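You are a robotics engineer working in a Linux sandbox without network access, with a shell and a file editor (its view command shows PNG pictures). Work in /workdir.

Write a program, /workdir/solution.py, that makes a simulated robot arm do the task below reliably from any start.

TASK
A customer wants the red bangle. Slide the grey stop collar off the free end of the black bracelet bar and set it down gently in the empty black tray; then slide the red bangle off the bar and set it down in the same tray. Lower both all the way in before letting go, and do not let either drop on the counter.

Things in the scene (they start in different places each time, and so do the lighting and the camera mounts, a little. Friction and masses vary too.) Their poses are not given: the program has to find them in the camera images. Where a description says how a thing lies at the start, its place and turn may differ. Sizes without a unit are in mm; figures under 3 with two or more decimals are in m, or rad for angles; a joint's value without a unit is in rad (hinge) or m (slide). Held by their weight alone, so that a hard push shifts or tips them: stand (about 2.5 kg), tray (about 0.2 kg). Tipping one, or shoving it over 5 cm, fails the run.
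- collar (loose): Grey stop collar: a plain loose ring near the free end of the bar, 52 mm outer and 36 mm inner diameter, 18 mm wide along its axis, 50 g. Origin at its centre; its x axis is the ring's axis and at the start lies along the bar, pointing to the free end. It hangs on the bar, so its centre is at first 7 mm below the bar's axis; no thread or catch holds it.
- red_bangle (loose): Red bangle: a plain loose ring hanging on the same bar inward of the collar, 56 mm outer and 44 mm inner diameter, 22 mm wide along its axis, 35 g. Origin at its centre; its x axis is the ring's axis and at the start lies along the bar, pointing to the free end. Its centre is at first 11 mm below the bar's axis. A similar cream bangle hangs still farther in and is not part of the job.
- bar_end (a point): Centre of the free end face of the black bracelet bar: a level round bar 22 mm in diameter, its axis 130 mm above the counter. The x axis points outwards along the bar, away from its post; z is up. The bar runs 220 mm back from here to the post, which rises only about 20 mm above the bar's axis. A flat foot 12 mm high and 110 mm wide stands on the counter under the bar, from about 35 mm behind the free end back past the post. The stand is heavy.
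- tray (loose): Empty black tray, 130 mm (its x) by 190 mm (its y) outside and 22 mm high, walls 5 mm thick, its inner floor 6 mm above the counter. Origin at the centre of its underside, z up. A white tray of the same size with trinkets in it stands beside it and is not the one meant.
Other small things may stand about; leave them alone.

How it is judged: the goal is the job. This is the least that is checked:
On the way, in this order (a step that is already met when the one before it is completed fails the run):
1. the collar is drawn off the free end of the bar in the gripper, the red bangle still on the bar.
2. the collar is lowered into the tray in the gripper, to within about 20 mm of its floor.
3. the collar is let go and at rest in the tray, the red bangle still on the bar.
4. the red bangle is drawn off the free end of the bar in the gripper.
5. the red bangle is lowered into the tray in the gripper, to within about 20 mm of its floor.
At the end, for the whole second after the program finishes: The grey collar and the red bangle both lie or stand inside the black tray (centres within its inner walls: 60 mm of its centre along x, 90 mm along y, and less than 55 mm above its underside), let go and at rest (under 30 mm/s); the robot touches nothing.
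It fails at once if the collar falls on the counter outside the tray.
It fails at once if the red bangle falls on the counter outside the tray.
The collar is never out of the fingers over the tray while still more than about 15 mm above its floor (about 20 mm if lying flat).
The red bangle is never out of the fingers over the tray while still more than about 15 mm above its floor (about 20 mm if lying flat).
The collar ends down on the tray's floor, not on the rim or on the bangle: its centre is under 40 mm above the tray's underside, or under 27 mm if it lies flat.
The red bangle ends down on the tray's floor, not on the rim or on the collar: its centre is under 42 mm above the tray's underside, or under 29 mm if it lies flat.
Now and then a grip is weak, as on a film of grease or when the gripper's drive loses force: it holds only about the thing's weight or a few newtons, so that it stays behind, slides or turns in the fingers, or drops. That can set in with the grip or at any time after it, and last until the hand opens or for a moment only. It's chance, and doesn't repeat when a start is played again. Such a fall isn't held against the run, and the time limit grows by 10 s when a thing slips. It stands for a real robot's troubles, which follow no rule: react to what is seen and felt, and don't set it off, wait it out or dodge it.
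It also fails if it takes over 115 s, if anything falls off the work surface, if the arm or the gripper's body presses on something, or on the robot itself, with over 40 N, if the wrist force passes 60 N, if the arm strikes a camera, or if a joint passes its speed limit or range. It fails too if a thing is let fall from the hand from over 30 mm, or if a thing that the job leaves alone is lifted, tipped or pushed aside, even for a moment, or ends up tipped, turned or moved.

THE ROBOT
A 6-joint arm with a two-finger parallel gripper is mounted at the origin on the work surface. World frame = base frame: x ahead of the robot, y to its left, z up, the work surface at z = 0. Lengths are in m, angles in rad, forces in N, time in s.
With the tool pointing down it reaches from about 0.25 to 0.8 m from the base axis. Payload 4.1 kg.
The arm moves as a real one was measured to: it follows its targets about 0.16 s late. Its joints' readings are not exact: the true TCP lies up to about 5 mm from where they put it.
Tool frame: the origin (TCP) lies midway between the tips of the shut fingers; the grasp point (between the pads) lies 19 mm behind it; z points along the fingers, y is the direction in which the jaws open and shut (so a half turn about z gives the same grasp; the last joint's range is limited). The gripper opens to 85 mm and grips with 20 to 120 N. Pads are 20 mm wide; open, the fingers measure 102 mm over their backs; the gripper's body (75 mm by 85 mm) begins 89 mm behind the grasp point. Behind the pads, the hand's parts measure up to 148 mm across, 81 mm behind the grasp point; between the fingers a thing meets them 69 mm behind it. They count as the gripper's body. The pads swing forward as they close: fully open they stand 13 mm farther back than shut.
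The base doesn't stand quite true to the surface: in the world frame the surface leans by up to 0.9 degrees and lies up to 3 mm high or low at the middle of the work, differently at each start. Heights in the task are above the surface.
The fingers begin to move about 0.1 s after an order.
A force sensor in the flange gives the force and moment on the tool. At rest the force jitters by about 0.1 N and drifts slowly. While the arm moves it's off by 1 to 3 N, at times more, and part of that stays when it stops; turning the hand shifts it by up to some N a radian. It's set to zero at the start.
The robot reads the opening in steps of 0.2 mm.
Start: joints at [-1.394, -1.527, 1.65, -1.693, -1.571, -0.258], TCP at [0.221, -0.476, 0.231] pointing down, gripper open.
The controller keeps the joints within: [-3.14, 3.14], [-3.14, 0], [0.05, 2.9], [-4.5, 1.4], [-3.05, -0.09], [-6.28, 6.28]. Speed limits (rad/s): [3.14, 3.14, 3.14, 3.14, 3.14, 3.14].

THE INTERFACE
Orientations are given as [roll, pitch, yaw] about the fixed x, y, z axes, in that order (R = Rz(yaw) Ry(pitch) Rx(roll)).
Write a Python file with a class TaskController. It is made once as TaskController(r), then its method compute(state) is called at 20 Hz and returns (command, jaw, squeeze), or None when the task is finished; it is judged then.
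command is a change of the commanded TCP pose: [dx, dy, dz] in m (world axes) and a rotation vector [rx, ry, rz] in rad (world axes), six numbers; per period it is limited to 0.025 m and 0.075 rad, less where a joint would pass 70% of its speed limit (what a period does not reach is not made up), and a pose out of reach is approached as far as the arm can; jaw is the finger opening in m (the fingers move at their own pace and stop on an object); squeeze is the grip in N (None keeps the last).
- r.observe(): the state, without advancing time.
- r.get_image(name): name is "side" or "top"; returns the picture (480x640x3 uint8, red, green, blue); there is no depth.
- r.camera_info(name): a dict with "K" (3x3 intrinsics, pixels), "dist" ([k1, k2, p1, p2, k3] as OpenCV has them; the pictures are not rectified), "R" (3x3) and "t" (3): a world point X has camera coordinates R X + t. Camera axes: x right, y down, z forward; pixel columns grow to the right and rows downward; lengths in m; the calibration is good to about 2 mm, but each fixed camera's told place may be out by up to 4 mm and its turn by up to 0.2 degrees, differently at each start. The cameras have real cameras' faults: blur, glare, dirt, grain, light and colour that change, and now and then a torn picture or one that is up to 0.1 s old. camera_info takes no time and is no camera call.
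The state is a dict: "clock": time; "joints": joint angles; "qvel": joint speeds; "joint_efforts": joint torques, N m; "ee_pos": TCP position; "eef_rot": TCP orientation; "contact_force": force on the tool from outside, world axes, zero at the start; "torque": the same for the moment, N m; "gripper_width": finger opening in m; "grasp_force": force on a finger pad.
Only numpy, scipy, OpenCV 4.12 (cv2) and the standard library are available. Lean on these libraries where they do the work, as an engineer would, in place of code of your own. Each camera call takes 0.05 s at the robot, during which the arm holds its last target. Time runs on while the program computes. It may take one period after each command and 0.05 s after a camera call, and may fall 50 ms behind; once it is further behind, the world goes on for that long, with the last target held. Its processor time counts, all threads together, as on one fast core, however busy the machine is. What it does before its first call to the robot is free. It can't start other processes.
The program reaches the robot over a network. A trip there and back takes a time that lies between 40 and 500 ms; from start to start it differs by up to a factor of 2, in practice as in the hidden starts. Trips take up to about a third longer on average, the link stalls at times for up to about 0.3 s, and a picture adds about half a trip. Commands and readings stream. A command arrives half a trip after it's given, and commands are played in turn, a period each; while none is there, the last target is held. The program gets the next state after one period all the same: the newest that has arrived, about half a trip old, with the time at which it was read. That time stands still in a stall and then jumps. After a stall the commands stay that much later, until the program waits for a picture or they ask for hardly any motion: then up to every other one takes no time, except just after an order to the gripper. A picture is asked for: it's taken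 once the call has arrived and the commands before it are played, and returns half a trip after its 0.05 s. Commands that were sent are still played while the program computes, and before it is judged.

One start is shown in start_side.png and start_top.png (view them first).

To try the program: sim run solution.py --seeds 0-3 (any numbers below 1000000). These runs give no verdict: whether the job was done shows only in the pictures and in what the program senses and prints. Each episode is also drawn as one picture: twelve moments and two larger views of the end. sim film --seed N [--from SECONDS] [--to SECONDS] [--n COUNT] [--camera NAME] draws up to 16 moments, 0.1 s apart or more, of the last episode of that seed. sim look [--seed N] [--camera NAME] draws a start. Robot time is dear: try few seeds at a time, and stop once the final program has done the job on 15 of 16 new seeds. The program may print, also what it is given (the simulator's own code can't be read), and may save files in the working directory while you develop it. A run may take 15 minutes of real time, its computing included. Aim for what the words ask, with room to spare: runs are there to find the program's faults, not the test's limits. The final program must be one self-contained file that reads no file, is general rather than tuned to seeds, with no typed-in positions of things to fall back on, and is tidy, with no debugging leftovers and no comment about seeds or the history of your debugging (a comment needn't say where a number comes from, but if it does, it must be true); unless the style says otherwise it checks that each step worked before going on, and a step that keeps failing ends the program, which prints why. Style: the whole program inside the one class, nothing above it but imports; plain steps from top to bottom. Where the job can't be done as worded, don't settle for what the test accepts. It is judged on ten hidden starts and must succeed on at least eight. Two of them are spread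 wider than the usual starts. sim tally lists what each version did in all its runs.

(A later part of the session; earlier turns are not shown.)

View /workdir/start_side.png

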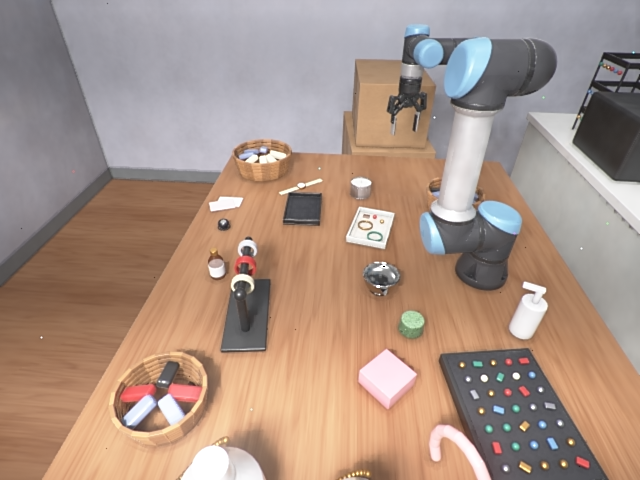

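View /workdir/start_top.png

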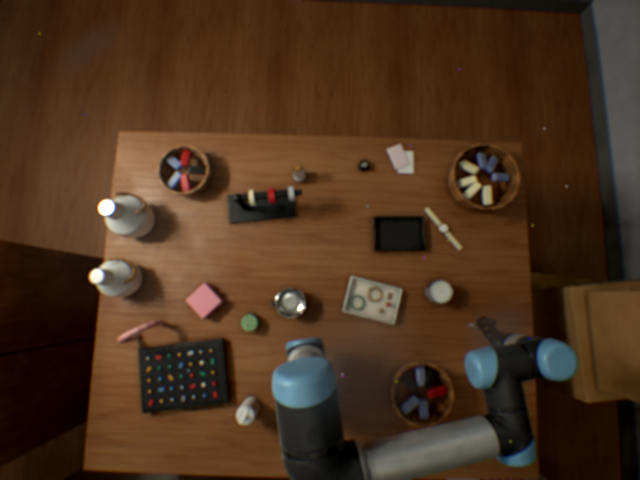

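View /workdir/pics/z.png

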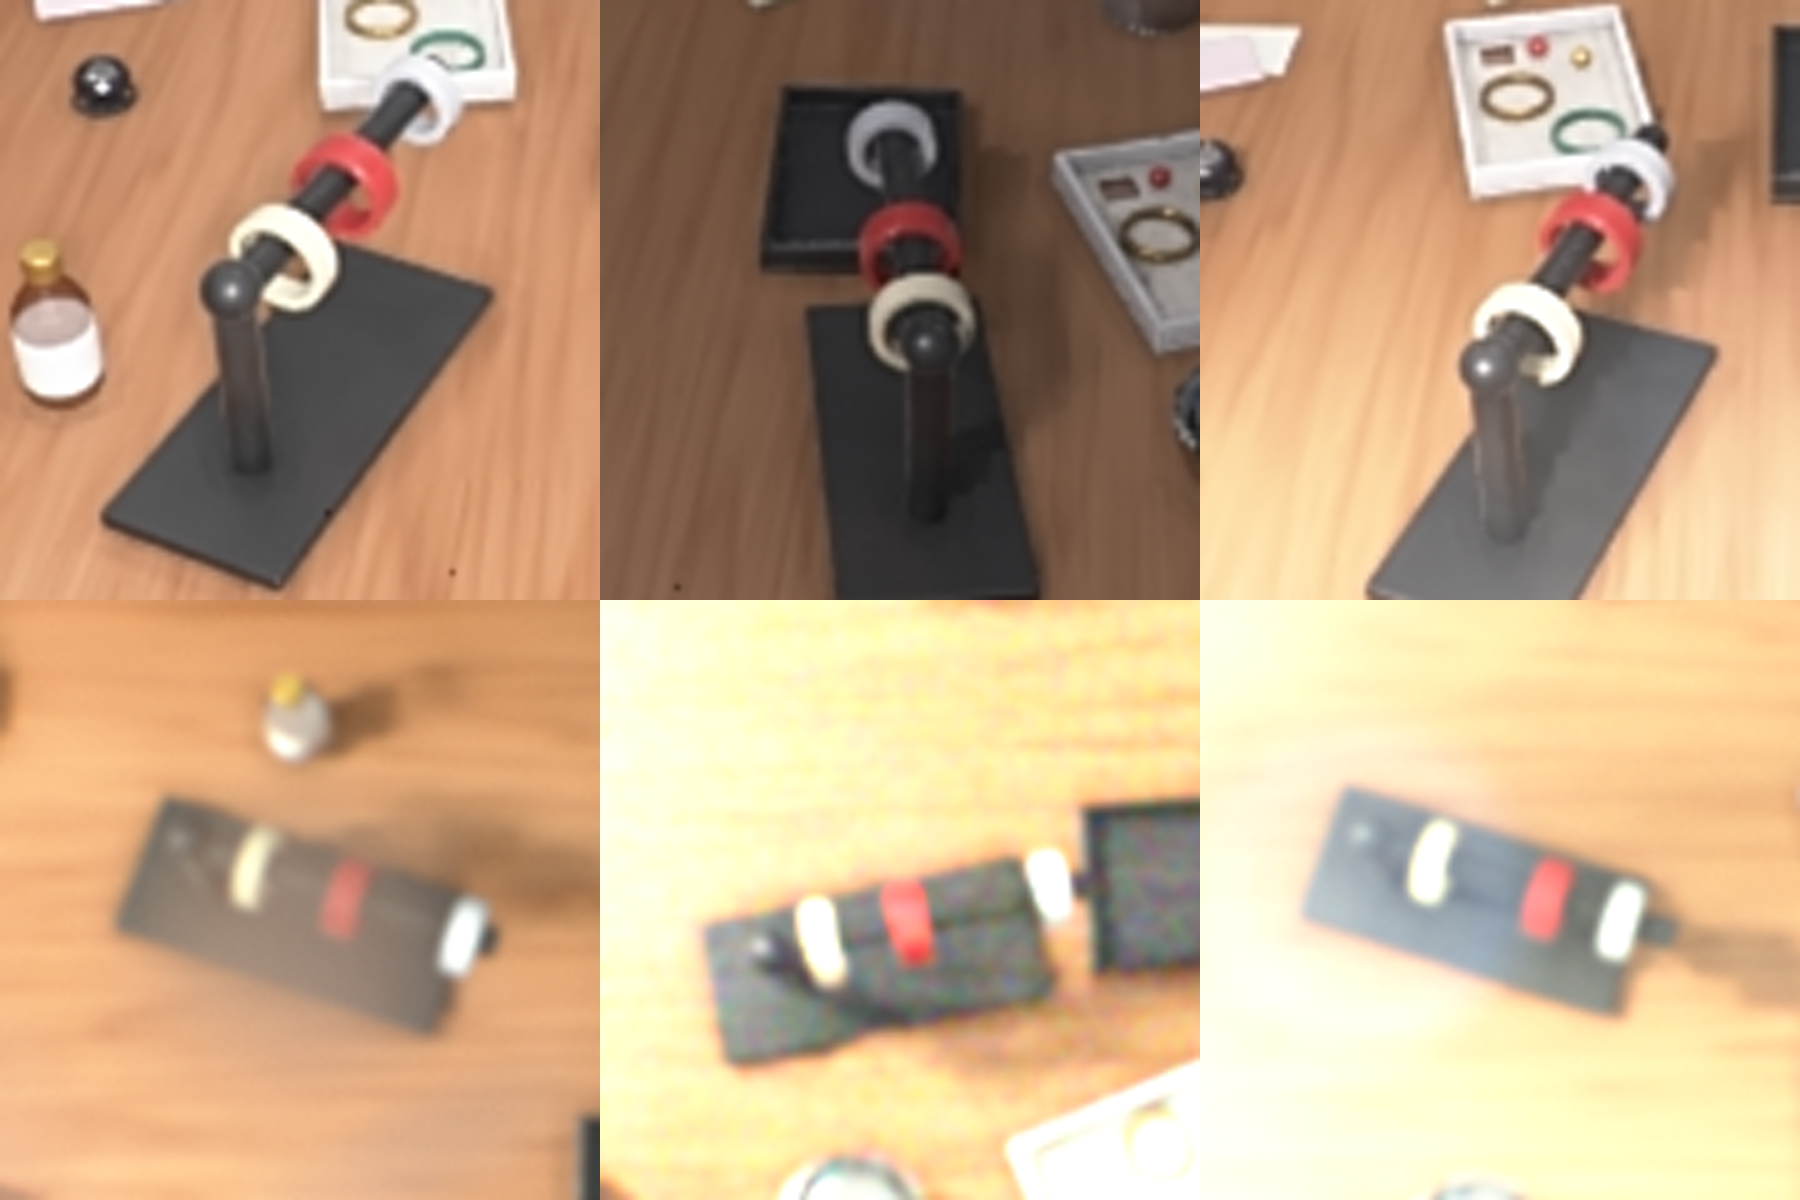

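```bash
cd /workdir; cat > per.py <<'E'
import cv2
import numpy as np
from scipy import ndimage
from scipy.optimize import least_squares

class P:
    CAMERAS=("top","side")
    BLUR={"top":1.3,"side":0.7}
    BAR_Z,BAR_R,BAR_LENGTH=0.130,0.011,0.220
    FOOT=(0.245,0.110,0.012)
    FOOT_SETBACK=0.035
    POST=(0.220,0.012,0.148)
    TRAY=(0.190,0.130)
    RINGS={"collar":(0.026,0.018,0.009),"bangle":(0.028,0.022,0.011),"cream":(0.028,0.022,0.009)}
    CELL=0.0025
    CORNER=np.array([0.1,-0.65]); CELLS=(320,520)
    UP=np.array([0,0,1.])
    def __init__(s,info):
        s.info=info
        s.P={n:c["K"]@np.column_stack([c["R"],c["t"]]) for n,c in info.items()}
    def prep(s,n,ims):
        c=s.info[n]
        return cv2.undistort(np.median(ims,axis=0).astype(np.float32),c["K"],c["dist"])
    def project(s,n,X):
        p=np.asarray(X)@s.P[n][:,:3].T+s.P[n][:,3]
        return p[...,:2]/p[...,2:]
    def plan(s,n,im,z):
        H=s.P[n]@np.array([[s.CELL,0,s.CORNER[0]],[0,s.CELL,s.CORNER[1]],[0,0,z],[0,0,1]])
        return cv2.warpPerspective(im,H,s.CELLS,flags=cv2.INTER_LINEAR|cv2.WARP_INVERSE_MAP,borderMode=cv2.BORDER_REPLICATE)
    def grid(s):
        return s.CORNER+s.CELL*np.dstack(np.meshgrid(*map(np.arange,s.CELLS)))
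    @staticmethod
    def heading(a): return np.array([np.cos(a),np.sin(a),0.])
    def darkness(s,n,im):
        red=s.plan(n,im[...,0],0.014)
        wood=cv2.medianBlur(red.astype(np.uint8),151).astype(np.float32)+1
        return np.clip((0.85-red/wood)/0.3,0,1)
    @staticmethod
    def redness(im):
        r,g,b=cv2.split(cv2.GaussianBlur(im,(0,0),0.8))
        return np.clip(((r-g)-2*np.abs(g-b))/(r+20),0,1)
    def best_rectangle(s,dark,size,allowed):
        u,v=np.meshgrid(*[np.arange(-60,61)*s.CELL]*2)
        best=(-1,None,None)
        for yaw in np.radians(np.arange(0,180,3)):
            a,b=u*np.cos(yaw)+v*np.sin(yaw),v*np.cos(yaw)-u*np.sin(yaw)
            out=np.maximum(abs(a)-size[0]/2,abs(b)-size[1]/2)
            inside,around=out<0,(out>0)&(out<0.015)
            score=cv2.filter2D(dark,-1,(inside/inside.sum()-around/around.sum()).astype(np.float32))*allowed
            _,peak,_,cell=cv2.minMaxLoc(score)
            if peak>best[0]: best=(peak,np.append(s.CORNER+s.CELL*np.array(cell),0),yaw)
        return best
    def coarse(s,ims):
        dark=np.mean([s.darkness(n,ims[n]) for n in s.CAMERAS],axis=0)
        red=np.min([cv2.GaussianBlur(s.plan(n,s.redness(ims[n]),0.135),(0,0),3) for n in s.CAMERAS],axis=0)
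        g=s.grid(); reach=(np.linalg.norm(g,axis=2)>0.25)&(np.linalg.norm(g,axis=2)<0.85)
        near_red=cv2.dilate((red>0.4*red.max()).astype(np.uint8),np.ones((81,81)))>0
        sc,c,yaw=s.best_rectangle(dark,s.FOOT,reach&near_red)
        rel=g-c[:2]
        foot=(abs(rel@s.heading(yaw)[:2])<s.FOOT[0]/2+.005)&(abs(rel@s.heading(yaw+np.pi/2)[:2])<s.FOOT[1]/2+.005)
        ts,tc,ty=s.best_rectangle(dark*~foot,s.TRAY,reach)
        u=np.arange(-0.2,0.2,0.001)
        line=c+np.outer(u,s.heading(yaw))+0.143*s.UP
        def along(n,im): return ndimage.map_coordinates(im,s.project(n,line).T[::-1],order=1)
        pale=[]
        for n in s.CAMERAS:
            p=along(n,ims[n][...,1]); p=ndimage.white_tophat(p,55)
            pale.append(p/p.max())
        pale=ndimage.gaussian_filter1d(pale[0]*(0.3+pale[1]),4)
        ur=u[np.argmax(ndimage.gaussian_filter1d(along("top",s.redness(ims["top"])),5))]
        tip=s.FOOT[0]/2+s.FOOT_SETBACK
        a=u[np.argmax(pale*(u>ur+0.015)*(u<tip))]; b=u[np.argmax(pale*(u<ur-0.015)*(u>-tip))]
        if a<-b: yaw,a,b,ur=yaw+np.pi,-b,-a,-ur
        end=c+tip*s.heading(yaw)
        return np.array([end[0],end[1],yaw,tip-a,tip-ur,tip-b]),(tc,ty),(sc,ts,red.max()),dark,red
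    def stand_parts(s,q):
        axis,side=s.heading(q[2]),s.heading(q[2]+np.pi/2)
        end=np.array([q[0],q[1],0])
        foot=[end-(s.FOOT_SETBACK+a)*axis+b*side*s.FOOT[1]/2+c*s.UP for a in(0,s.FOOT[0]) for b in(-1,1) for c in(0,s.FOOT[2])]
        tubes=[(end-axis*s.BAR_LENGTH/2+s.BAR_Z*s.UP,axis,s.BAR_R,0,s.BAR_LENGTH/2),
               (end-axis*s.POST[0]+s.POST[2]/2*s.UP+0.006*s.UP,s.UP,s.POST[1],0,s.POST[2]/2-0.006)]
        for d,(ro,ri,h) in zip(q[3:],s.RINGS.values()):
            tubes.append((end-d*axis+(s.BAR_Z+s.BAR_R-ri)*s.UP,axis,ro,ri,h))
        return np.array(foot),tubes
    def render(s,n,box,foot,tubes):
        x0,y0,w,h=box; S=3
        c=s.info[n]; eye=-c["R"].T@c["t"]; back=np.linalg.inv(s.P[n][:,:3])
        fine=lambda X:(s.project(n,X)-(x0,y0)+0.5)*S-0.5
        label=np.zeros((h*S,w*S),np.uint8); depth=np.full(label.shape,np.inf,np.float32)
        if foot is not None:
            cv2.fillConvexPoly(label,cv2.convexHull(np.round(fine(foot)*16).astype(np.int32)),1,shift=4)
        for k,(centre,axis,ro,ri,half) in enumerate(tubes):
            e1=np.cross(axis,[0.6,0,0.8]); e1/=np.linalg.norm(e1); F=np.array([axis,e1,np.cross(axis,e1)])
            cs=fine(centre+(np.array(list(np.ndindex(2,2,2)))*2-1)*(half,ro,ro)@F)
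            (a0,b0),(a1,b1)=np.clip([cs.min(0),cs.max(0)+1],0,(w*S,h*S)).astype(int)
            px=((np.arange(a0,a1)+0.5)/S-0.5+x0).astype(np.float32); py=((np.arange(b0,b1)+0.5)/S-0.5+y0).astype(np.float32)[:,None]
            dx,dy,dz=[m[0]*px+(m[1]*py+m[2]) for m in (F@back).astype(np.float32)]
            ox,oy,oz=(F@(eye-centre)).astype(np.float32)
            with np.errstate(invalid="ignore",divide="ignore"):
                A=dy*dy+dz*dz; mid=-(oy*dy+oz*dz)/A; miss=(oy*dz-oz*dy)**2/A
                so,si=np.sqrt((ro*ro-miss)/A),np.sqrt((ri*ri-miss)/A)
                t0,t1=(-half-ox)/dx,(half-ox)/dx
                enter,leave=np.maximum(np.minimum(t0,t1),mid-so),np.minimum(np.maximum(t0,t1),mid+so)
                enter=np.where(abs(enter-mid)<si,mid+si,enter)
            hit=(enter<leave)&(enter<depth[b0:b1,a0:a1])
            depth[b0:b1,a0:a1][hit]=enter[hit]; label[b0:b1,a0:a1][hit]=k+2
        return label
    def soften(s,n,img,box):
        return cv2.GaussianBlur(cv2.resize(img,box[2:],interpolation=cv2.INTER_AREA),(0,0),np.hypot(s.BLUR[n],0.8))
    def fit(s,n,im,parts,q,steps,rounds=2):
        im=cv2.GaussianBlur(im,(0,0),0.8)
        for _ in range(rounds):
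            foot,tubes=parts(q)
            pts=np.vstack([foot]+[t[0]+sg*t[1]*t[4] for t in tubes for sg in(-1,1)])
            x0,y0,w,h=cv2.boundingRect(s.project(n,pts).astype(np.float32))
            x1,y1=min(x0+w+16,640),min(y0+h+16,480); x0,y0=max(x0-16,0),max(y0-16,0)
            box=(x0,y0,x1-x0,y1-y0); seen=im[y0:y1,x0:x1]
            label=s.render(n,box,foot,tubes)
            cover=np.dstack([s.soften(n,(label==k).astype(np.float32),box) for k in range(len(tubes)+2)])
            hole=cv2.dilate((cover[...,0]<0.9).astype(np.uint8),np.ones((3,3)))
            bg=cv2.inpaint(seen.astype(np.uint8),hole,2,cv2.INPAINT_TELEA).astype(np.float32)
            col=np.linalg.lstsq(cover[hole>0][:,1:],(seen-bg*cover[...,:1])[hole>0],rcond=None)[0]
            lut=np.zeros((256,1,4),np.uint8); 
            pal=np.zeros((len(tubes)+2,4),np.float32); pal[1:,:3]=col; pal[0,3]=1
            scale=np.std(seen[hole>0])
            def model(q):
                m=s.soften(n,np.take(pal,s.render(n,box,*parts(q)),axis=0),box)
                return m[...,:3]+m[...,3:]*bg
            res=lambda q:(model(q)-seen)[hole>0].ravel()/scale
            jac=lambda q:np.column_stack([(res(q+d)-res(q-d))/(2*d.sum()) for d in np.diag(steps)])
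            r=least_squares(res,q,jac,x_scale=steps,loss="soft_l1",f_scale=0.3,max_nfev=5)
            q=r.x
        return q,np.sqrt(np.mean(r.fun**2)),seen,model(q)
E
cat > t1.py <<'E'
import pickle,time,sys,cv2,numpy as np
from per import P
cv2.setNumThreads(1)
np.set_printoptions(precision=1,suppress=True,linewidth=200)
T=[];D=[]
for i in range(12):
    d=pickle.load(open(f'data/s{i}.pkl','rb')); p=P(d['info'])
    ims={n:p.prep(n,d['img'][n]) for n in p.CAMERAS}
    t=time.time(); q,tr,sc,dark,red=p.coarse(ims); t1=time.time()
    U=np.array([1e3,1e3,57.3,1e3,1e3,1e3])
    print(i,q*U,tr[0]*1e3,round(np.degrees(tr[1])),np.array(sc)*100)
    D.append(np.dstack([dark,dark,np.maximum(dark,red*3)]).clip(0,1)*255)
    row=[]
    for n in p.CAMERAS:
        q2,c,seen,m=p.fit(n,ims[n],p.stand_parts,q,np.array([.001,.001,.01,.001,.001,.001]))
        print('   ',n,q2*U,round(c,2))
        for a in(seen,m):
            o=np.zeros((160,130,3));a=a[:160,:130];o[:a.shape[0],:a.shape[1]]=a[...,::-1];row.append(o[:100 if n=='top' else 160])
    T.append(np.vstack([np.hstack(row[:2]),np.hstack(row[2:])]))
    print('   t',round(t1-t,2),round(time.time()-t1,2))
cv2.imwrite('pics/fit.png',cv2.resize(np.vstack([np.hstack(T[i:i+4]) for i in(0,4,8)]),None,fx=1.9,fy=1.9))
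cv2.imwrite('pics/dark.png',np.vstack([np.hstack(D[i:i+6]) for i in(0,6)]))
E
OMP_NUM_THREADS=1 python3 t1.py
```

View /workdir/pics/fit.png

View /workdir/pics/dark.png

```text
0 [591.2 -37.3 288.   23.5  98.5 169.5] [ 690.  -162.5    0. ] 90 [66.1 57.6 37.1]
    top [594.5 -38.1 289.1  29.2 100.9 175.1] 0.5
    side [596.  -41.3 288.4  22.9  97.1 169.4] 0.56
   t 0.66 0.3
1 [581.1 -24.5 249.   13.5  97.5 163.5] [ 422.5 -192.5    0. ] 90 [55.  76.7 19.4]
    top [593.5 -27.6 249.6  13.9  99.5 165.3] 0.31
    side [588.4 -34.9 250.9  17.9 101.6 168.1] 0.21
   t 0.66 0.43
2 [546.7  -7.1 255.   15.5 101.5 166.5] [ 672.5 -135.     0. ] 84 [66.2 62.4 47.2]
    top [543.8 -16.  253.9  24.4 113.8 176.9] 0.25
    side [543.8 -12.  253.9  25.7 111.1 174.2] 0.29
   t 0.7 0.43
3 [433.2  87.7 273.   11.5  67.5 151.5] [ 492.5 -155.     0. ] 90 [69.  64.  47.7]
    top [433.9  96.6 274.1   3.6  63.1 142.1] 0.5
    side [433.4  64.5 273.   37.5  99.3 176.6] 0.29
   t 0.69 0.35
4 [469.2  75.4 255.   13.5  77.5 164.5] [ 570.  -197.5    0. ] 90 [67.8 70.7 45.3]
    top [460.2  62.  253.2  28.9  96.7 180.3] 0.29
    side [465.   65.4 253.7  24.7  92.2 176.4] 0.23
   t 0.67 0.51
5 [455.4  91.9 261.   31.5 116.5 168.5] [ 522.5 -277.5    0. ] 84 [55.7 60.8 36.5]
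    top [464.5  82.6 263.3  40.7 124.9 180.1] 0.47
    side [460.7  84.2 262.2  36.4 120.  173.8] 0.5
   t 0.69 0.31
6 [491.  -49.1 264.   12.5  95.5 179.5] [100.  362.5   0. ] 0 [66.  61.7 49.3]
    top [491.7 -52.  264.7  16.  100.2 184.5] 0.32
    side [493.5 -50.7 264.7  11.8  95.5 179.1] 0.39
   t 0.66 0.3
7 [429.8   0.9 258.   20.5  80.5 166.5] [ 527.5 -292.5    0. ] 96 [72.8 70.6 39.7]
    top [428.4  -9.4 258.7  31.6  94.6 178.9] 0.29
    side [432.2 -10.  259.   29.6  92.2 175.4] 0.24
   t 0.67 0.36
8 [455.2 170.9 282.   11.5 108.5 173.5] [ 650.  -167.5    0. ] 90 [71.3 63.7 43. ]
    top [458.8 160.  281.9  24.4 126.3 187. ] 0.38
    side [454.3 162.6 281.5  17.7 117.4 178.7] 0.38
   t 0.72 0.48
9 [540.2 -51.6 282.    7.5  94.5 168.5] [100.  372.5   0. ] 0 [62.7 60.7 39.6]
    top [544.5 -77.1 282.3  26.3 128.6 187.6] 0.44
    side [542.3 -59.2 281.9  23.6 119.7 180.4] 0.41
   t 0.66 0.37
10 [574.2  80.4 255.   16.5  91.5 164.5] [ 407.5 -282.5    0. ] 96 [57.  74.1 46.3]
    top [578.8  66.2 255.7  30.1 112.5 177.4] 0.28
    side [578.1  71.6 256.1  27.7 107.5 174.2] 0.38
   t 0.66 0.41
11 [523.8 -39.8 252.   26.5  78.5 164.5] [ 387.5 -260.     0. ] 90 [62.9 65.8 34.9]
    top [515.  -54.3 251.1  42.8  96.3 179.8] 0.41
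    side [525.4 -48.2 251.8  36.3  88.2 173.5] 0.34
   t 0.67 0.44
[ WARN:0@13.906] global loadsave.cpp:1063 imwrite_ Unsupported depth image for selected encoder is fallbacked to CV_8U.
```

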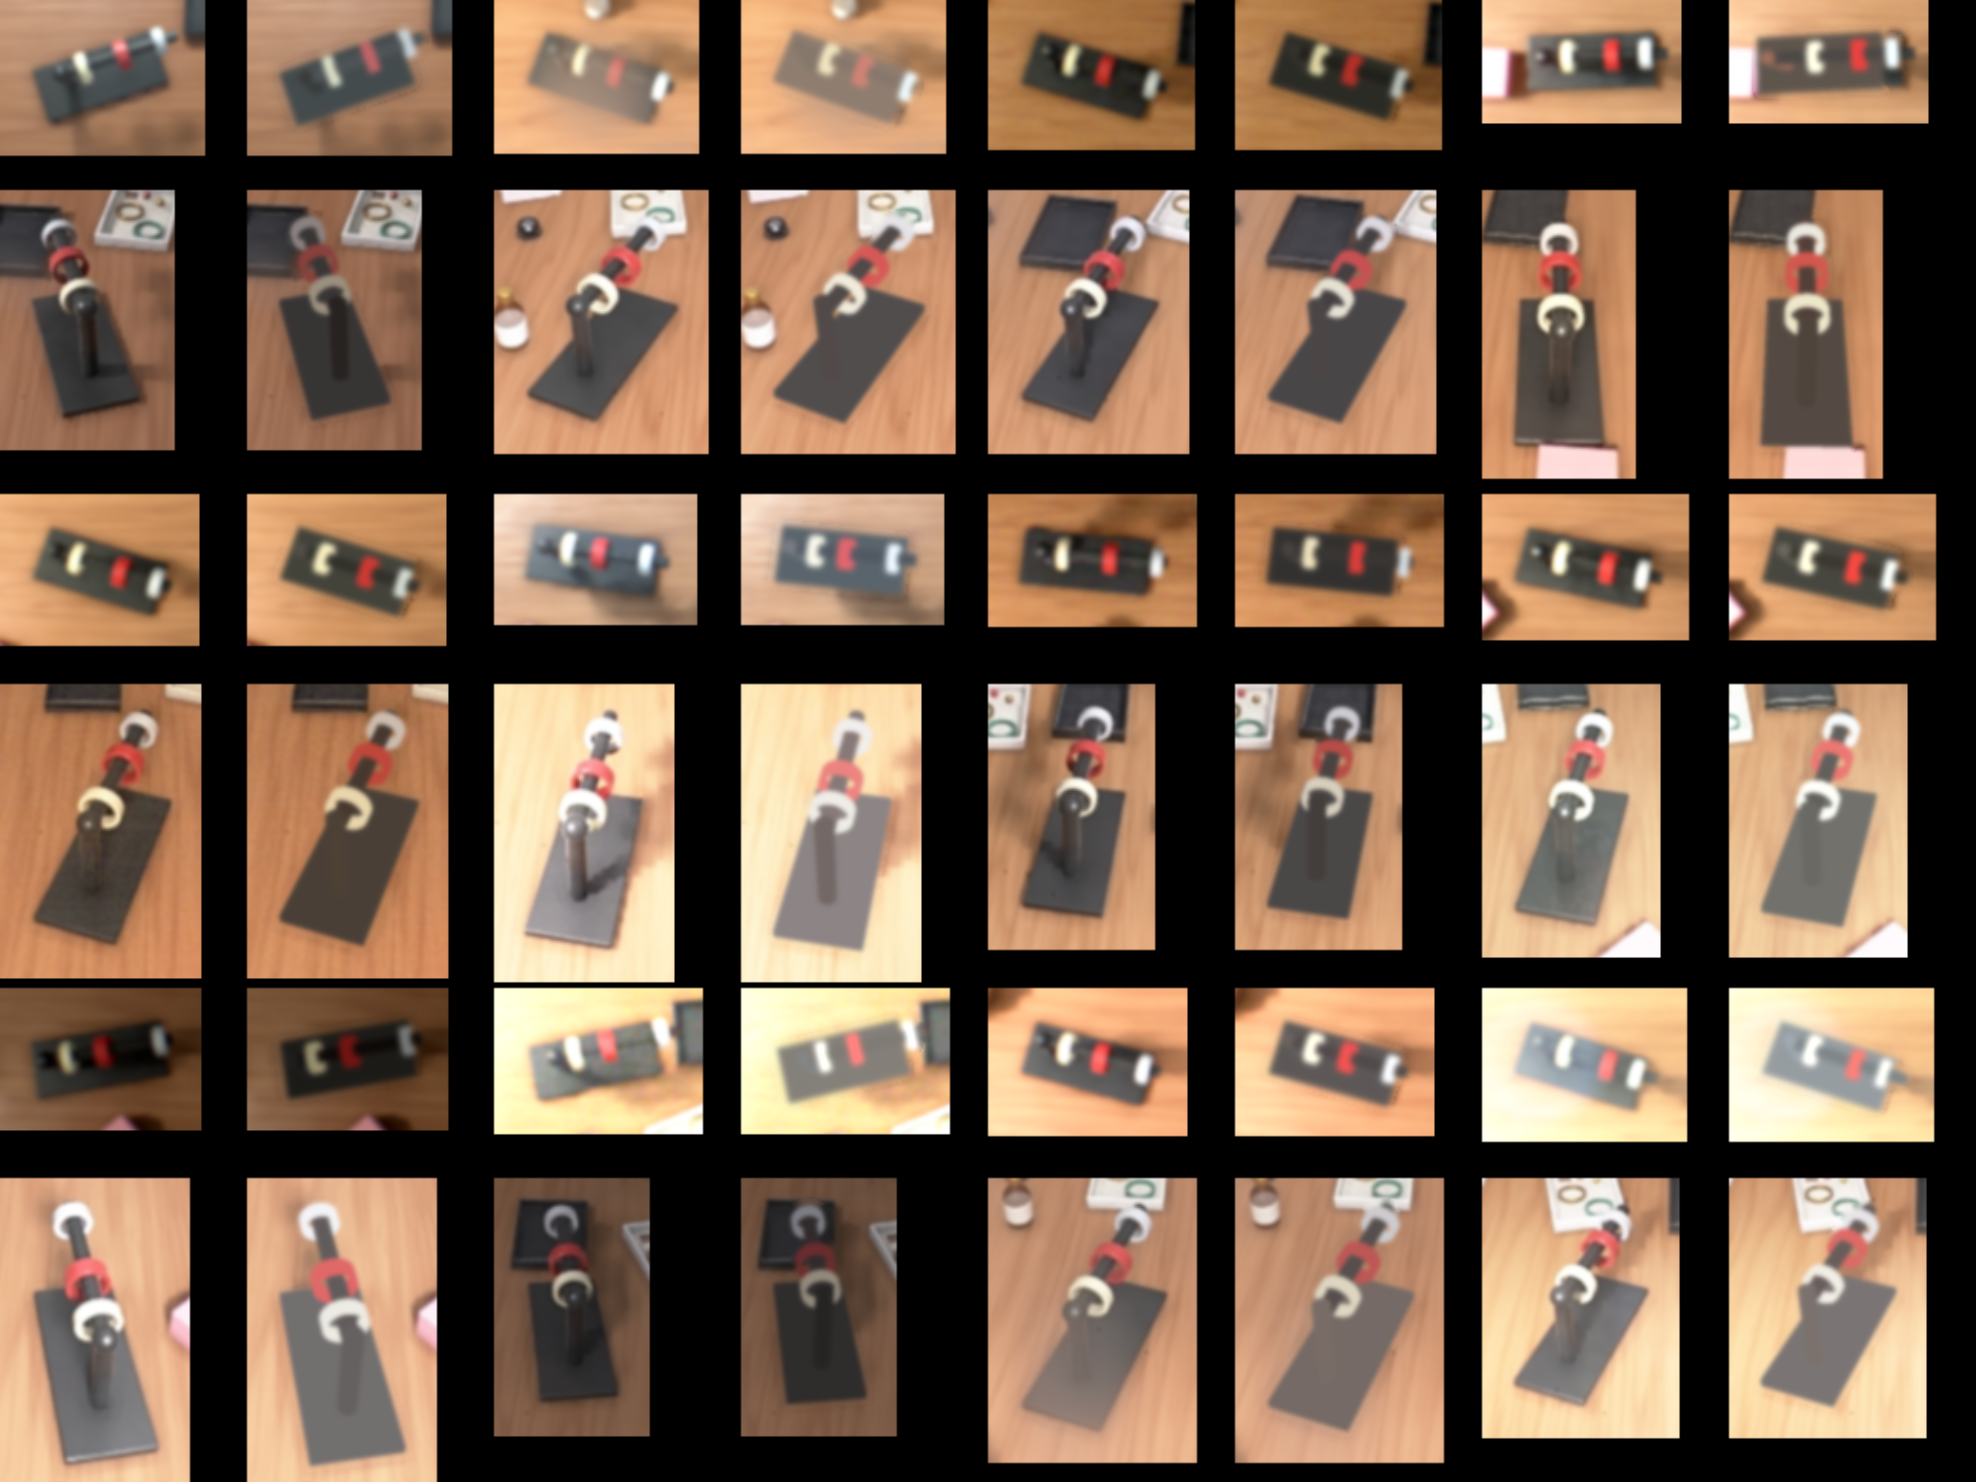

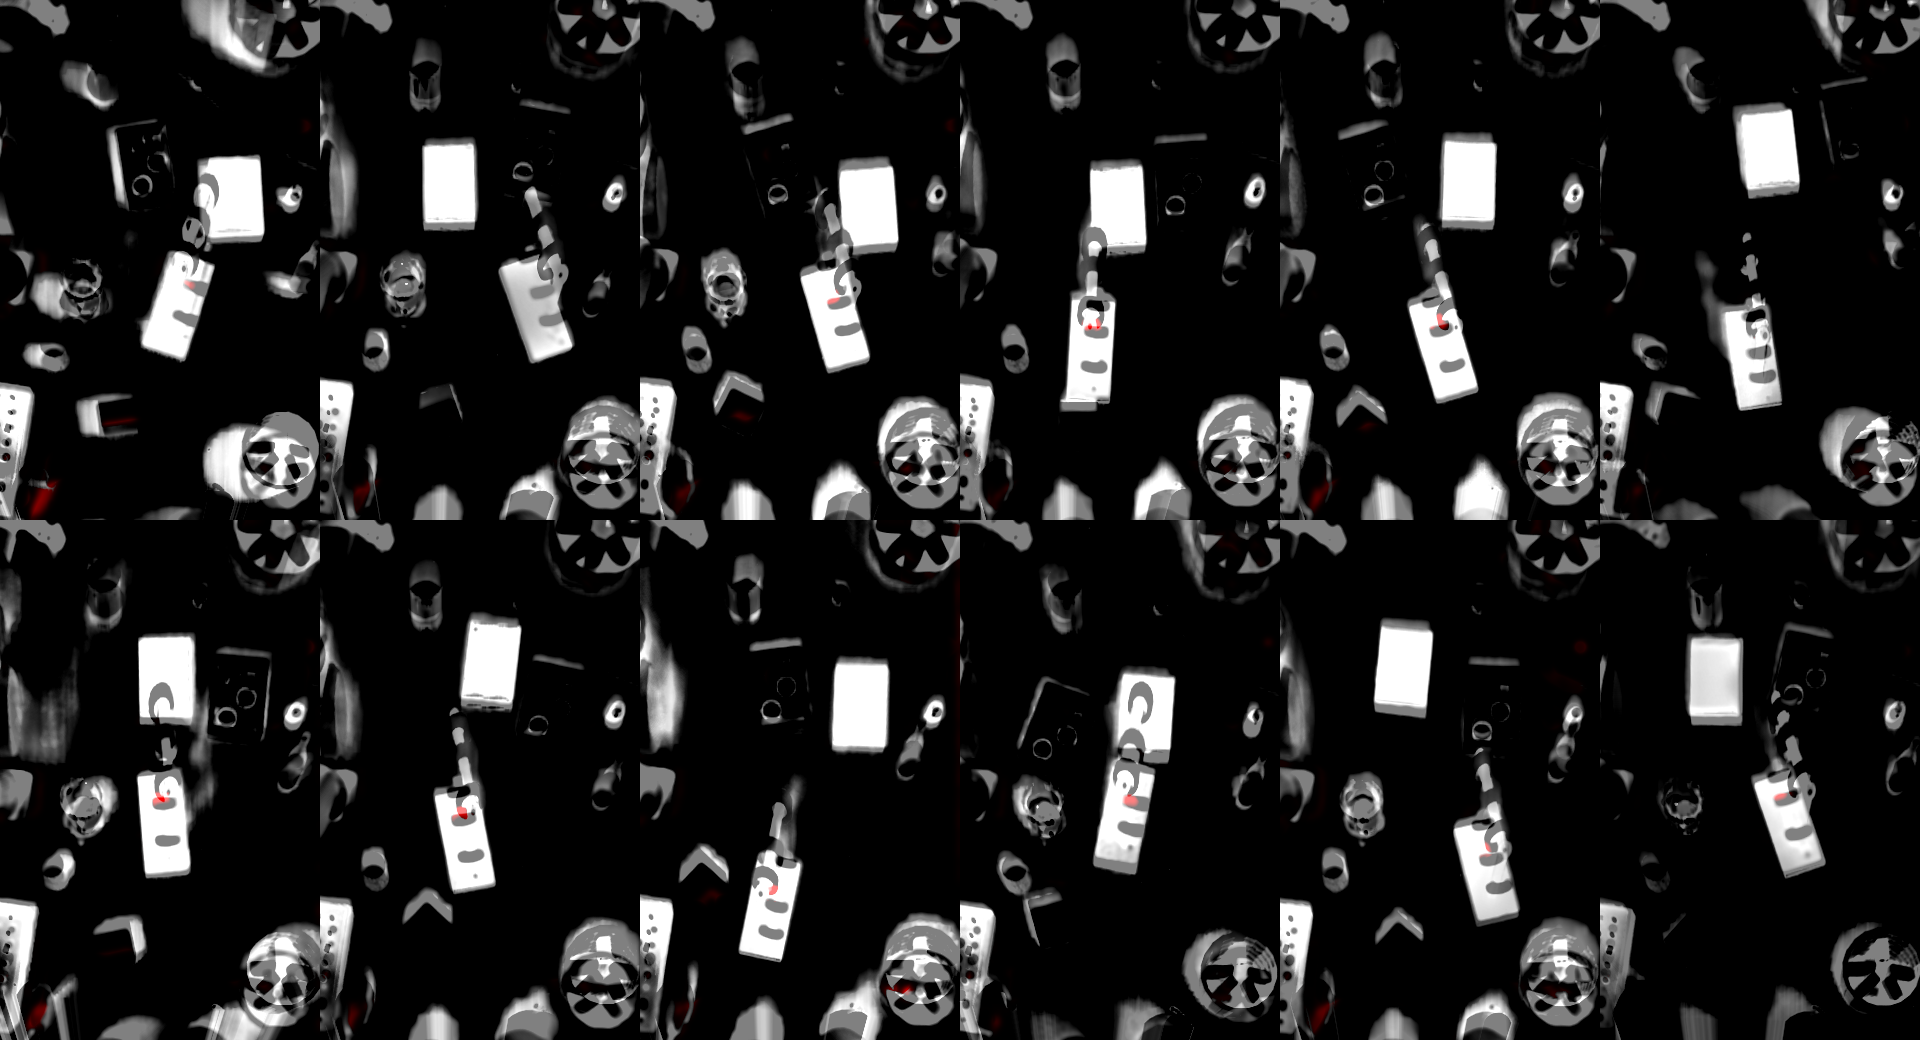

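```bash
cd /workdir; cat > t2.py <<'E'
import pickle,time,sys,cv2,numpy as np
from per import P
np.set_printoptions(precision=1,suppress=True,linewidth=200)
R={'top':[],'side':[]}
for i in range(12):
    d=pickle.load(open(f'data/s{i}.pkl','rb')); p=P(d['info'])
    ims={n:p.prep(n,d['img'][n]) for n in p.CAMERAS}
    print(i,[[round(float(np.abs(cv2.GaussianBlur(a.astype('f4')-d['img'][n][0],(0,0),2)).mean((1,2)).max()),1) for a in d['img'][n][1:]] for n in p.CAMERAS])
    q,tr,sc,dark,red=p.coarse(ims)
    def parts(q):
        p.FOOT=(q[6],q[7],.012); p.POST=(q[8],.012,.148);p.RINGS=dict(p.RINGS,cream=(.028,.022,q[9]))
        return p.stand_parts(q[:6])
    for n in p.CAMERAS:
        q2,c,seen,m=p.fit(n,ims[n],parts,np.r_[q,.25,.11,.22,.01],np.array([.001,.001,.01]+[.001]*7),rounds=5)
        U=np.array([1e3,1e3,57.3]+[1e3]*7);print('   ',n,q2*U,round(c,2));R[n].append(q2*U)
for n in R: print(n,np.median(R[n],0))
E
OMP_NUM_THREADS=1 python3 t2.py
```

```text
0 [[0.2, 0.2], [5.7, 0.2]]
    top [593.3 -43.9 288.7  34.6 106.  179.4 250.9 116.1 213.    8.3] 0.52
    side [595.  -40.6 288.3  21.9  94.3 168.1 244.1 112.6 220.    3.2] 0.55
1 [[0.1, 0.1], [0.1, 0.1]]
    top [588.3 -45.1 249.9  32.2 118.  183.8 263.2 115.  245.5   8.2] 0.29
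    side [588.1 -34.5 250.8  18.1 101.4 167.8 245.1 106.9 217.3   7.4] 0.19
2 [[7.9], [0.9]]
    top [541.1 -24.  253.8  32.8 122.2 185.7 253.8 110.7 246.1   7.2] 0.23
    side [543.9 -11.  253.8  24.7 110.  173.2 244.3 107.4 217.3   8.3] 0.28
3 [[1.4], [0.7]]
    top [436.9  61.  274.4  38.5  98.9 177.5 283.8 111.1 237.8   9.5] 0.46
    side [432.1  88.3 273.   13.6  73.7 152.8 221.6 109.2 231.5   7.5] 0.29
4 [[12.8], [7.0]]
    top [458.   53.5 253.3  37.5 105.4 189.5 253.6 110.8 236.    7.7] 0.29
    side [464.2  63.8 253.6  26.4  93.9 178.2 247.2 108.2 223.2   7.4] 0.21
5 [[0.1], [1.7]]
    top [464.9  76.2 263.3  47.  131.3 186.4 251.1 103.9 234.4   9.9] 0.45
    side [460.5  85.7 262.1  35.7 118.1 171.8 243.5 111.4 215.2   9.9] 0.49
6 [[3.5], [15.2]]
    top [491.1 -59.2 264.7  23.3 107.5 191.7 252.6 111.  249.8   8.9] 0.3
    side [493.2 -53.1 264.6  14.   98.1 181.6 248.  111.2 223.6   8.5] 0.38
7 [[0.8], [7.0]]
    top [426.8 -18.5 258.8  40.5 103.7 188.2 254.3 109.8 248.    8.7] 0.28
    side [432.1 -10.4 259.   29.8  92.5 175.7 245.3 109.2 216.6   8.9] 0.23
8 [[4.5], [0.5]]
    top [459.  158.5 281.9  25.9 127.6 189.2 245.2 110.1 231.9   7.1] 0.37
    side [455.  159.6 281.5  20.3 120.6 181.7 248.  109.4 207.5   8.2] 0.37
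9 [[9.7], [2.5]]
    top [543.8 -77.  282.1  26.  128.3 187.7 245.6 108.9 252.6  11.7] 0.41
    side [542.2 -59.2 281.7  22.6 121.  181.  243.4 108.3 231.4   6.7] 0.38
10 [[1.0], [12.9]]
    top [577.2  58.5 255.8  37.8 119.7 185.4 253.2 110.3 231.1   8.4] 0.28
    side [578.2  71.3 256.1  27.9 108.2 174.5 245.3 109.  220.6   7.5] 0.38
11 [[13.8], [36.9]]
    top [512.1 -60.8 250.9  49.7 103.5 186.9 251.2 107.6 251.7  10.3] 0.4
    side [523.9 -47.6 251.2  36.9  88.4 173.4 245.1 106.1 217.7   8.8] 0.34
top [501.6 -21.2 261.   36.1 112.7 186.6 252.9 110.5 241.6   8.6]
side [508.6 -10.7 260.6  23.7  99.8 173.9 245.1 109.1 218.9   7.9]
```

```bash
cd /workdir; cat > t3.py <<'E'
import pickle,cv2,numpy as np
T=[]
for i,n in((11,'side'),(4,'top'),(6,'side'),(11,'top')):
    d=pickle.load(open(f'data/s{i}.pkl','rb')); a,b=d['img'][n][:2]
    T.append(np.hstack([a,b,np.clip(128+3*(a.astype(int)-b),0,255).astype('u1')])[...,::-1])
cv2.imwrite('pics/z.png',cv2.resize(np.vstack(T),None,fx=.8,fy=.8,interpolation=cv2.INTER_AREA))
E
python3 t3.py
```

View /workdir/pics/z.png

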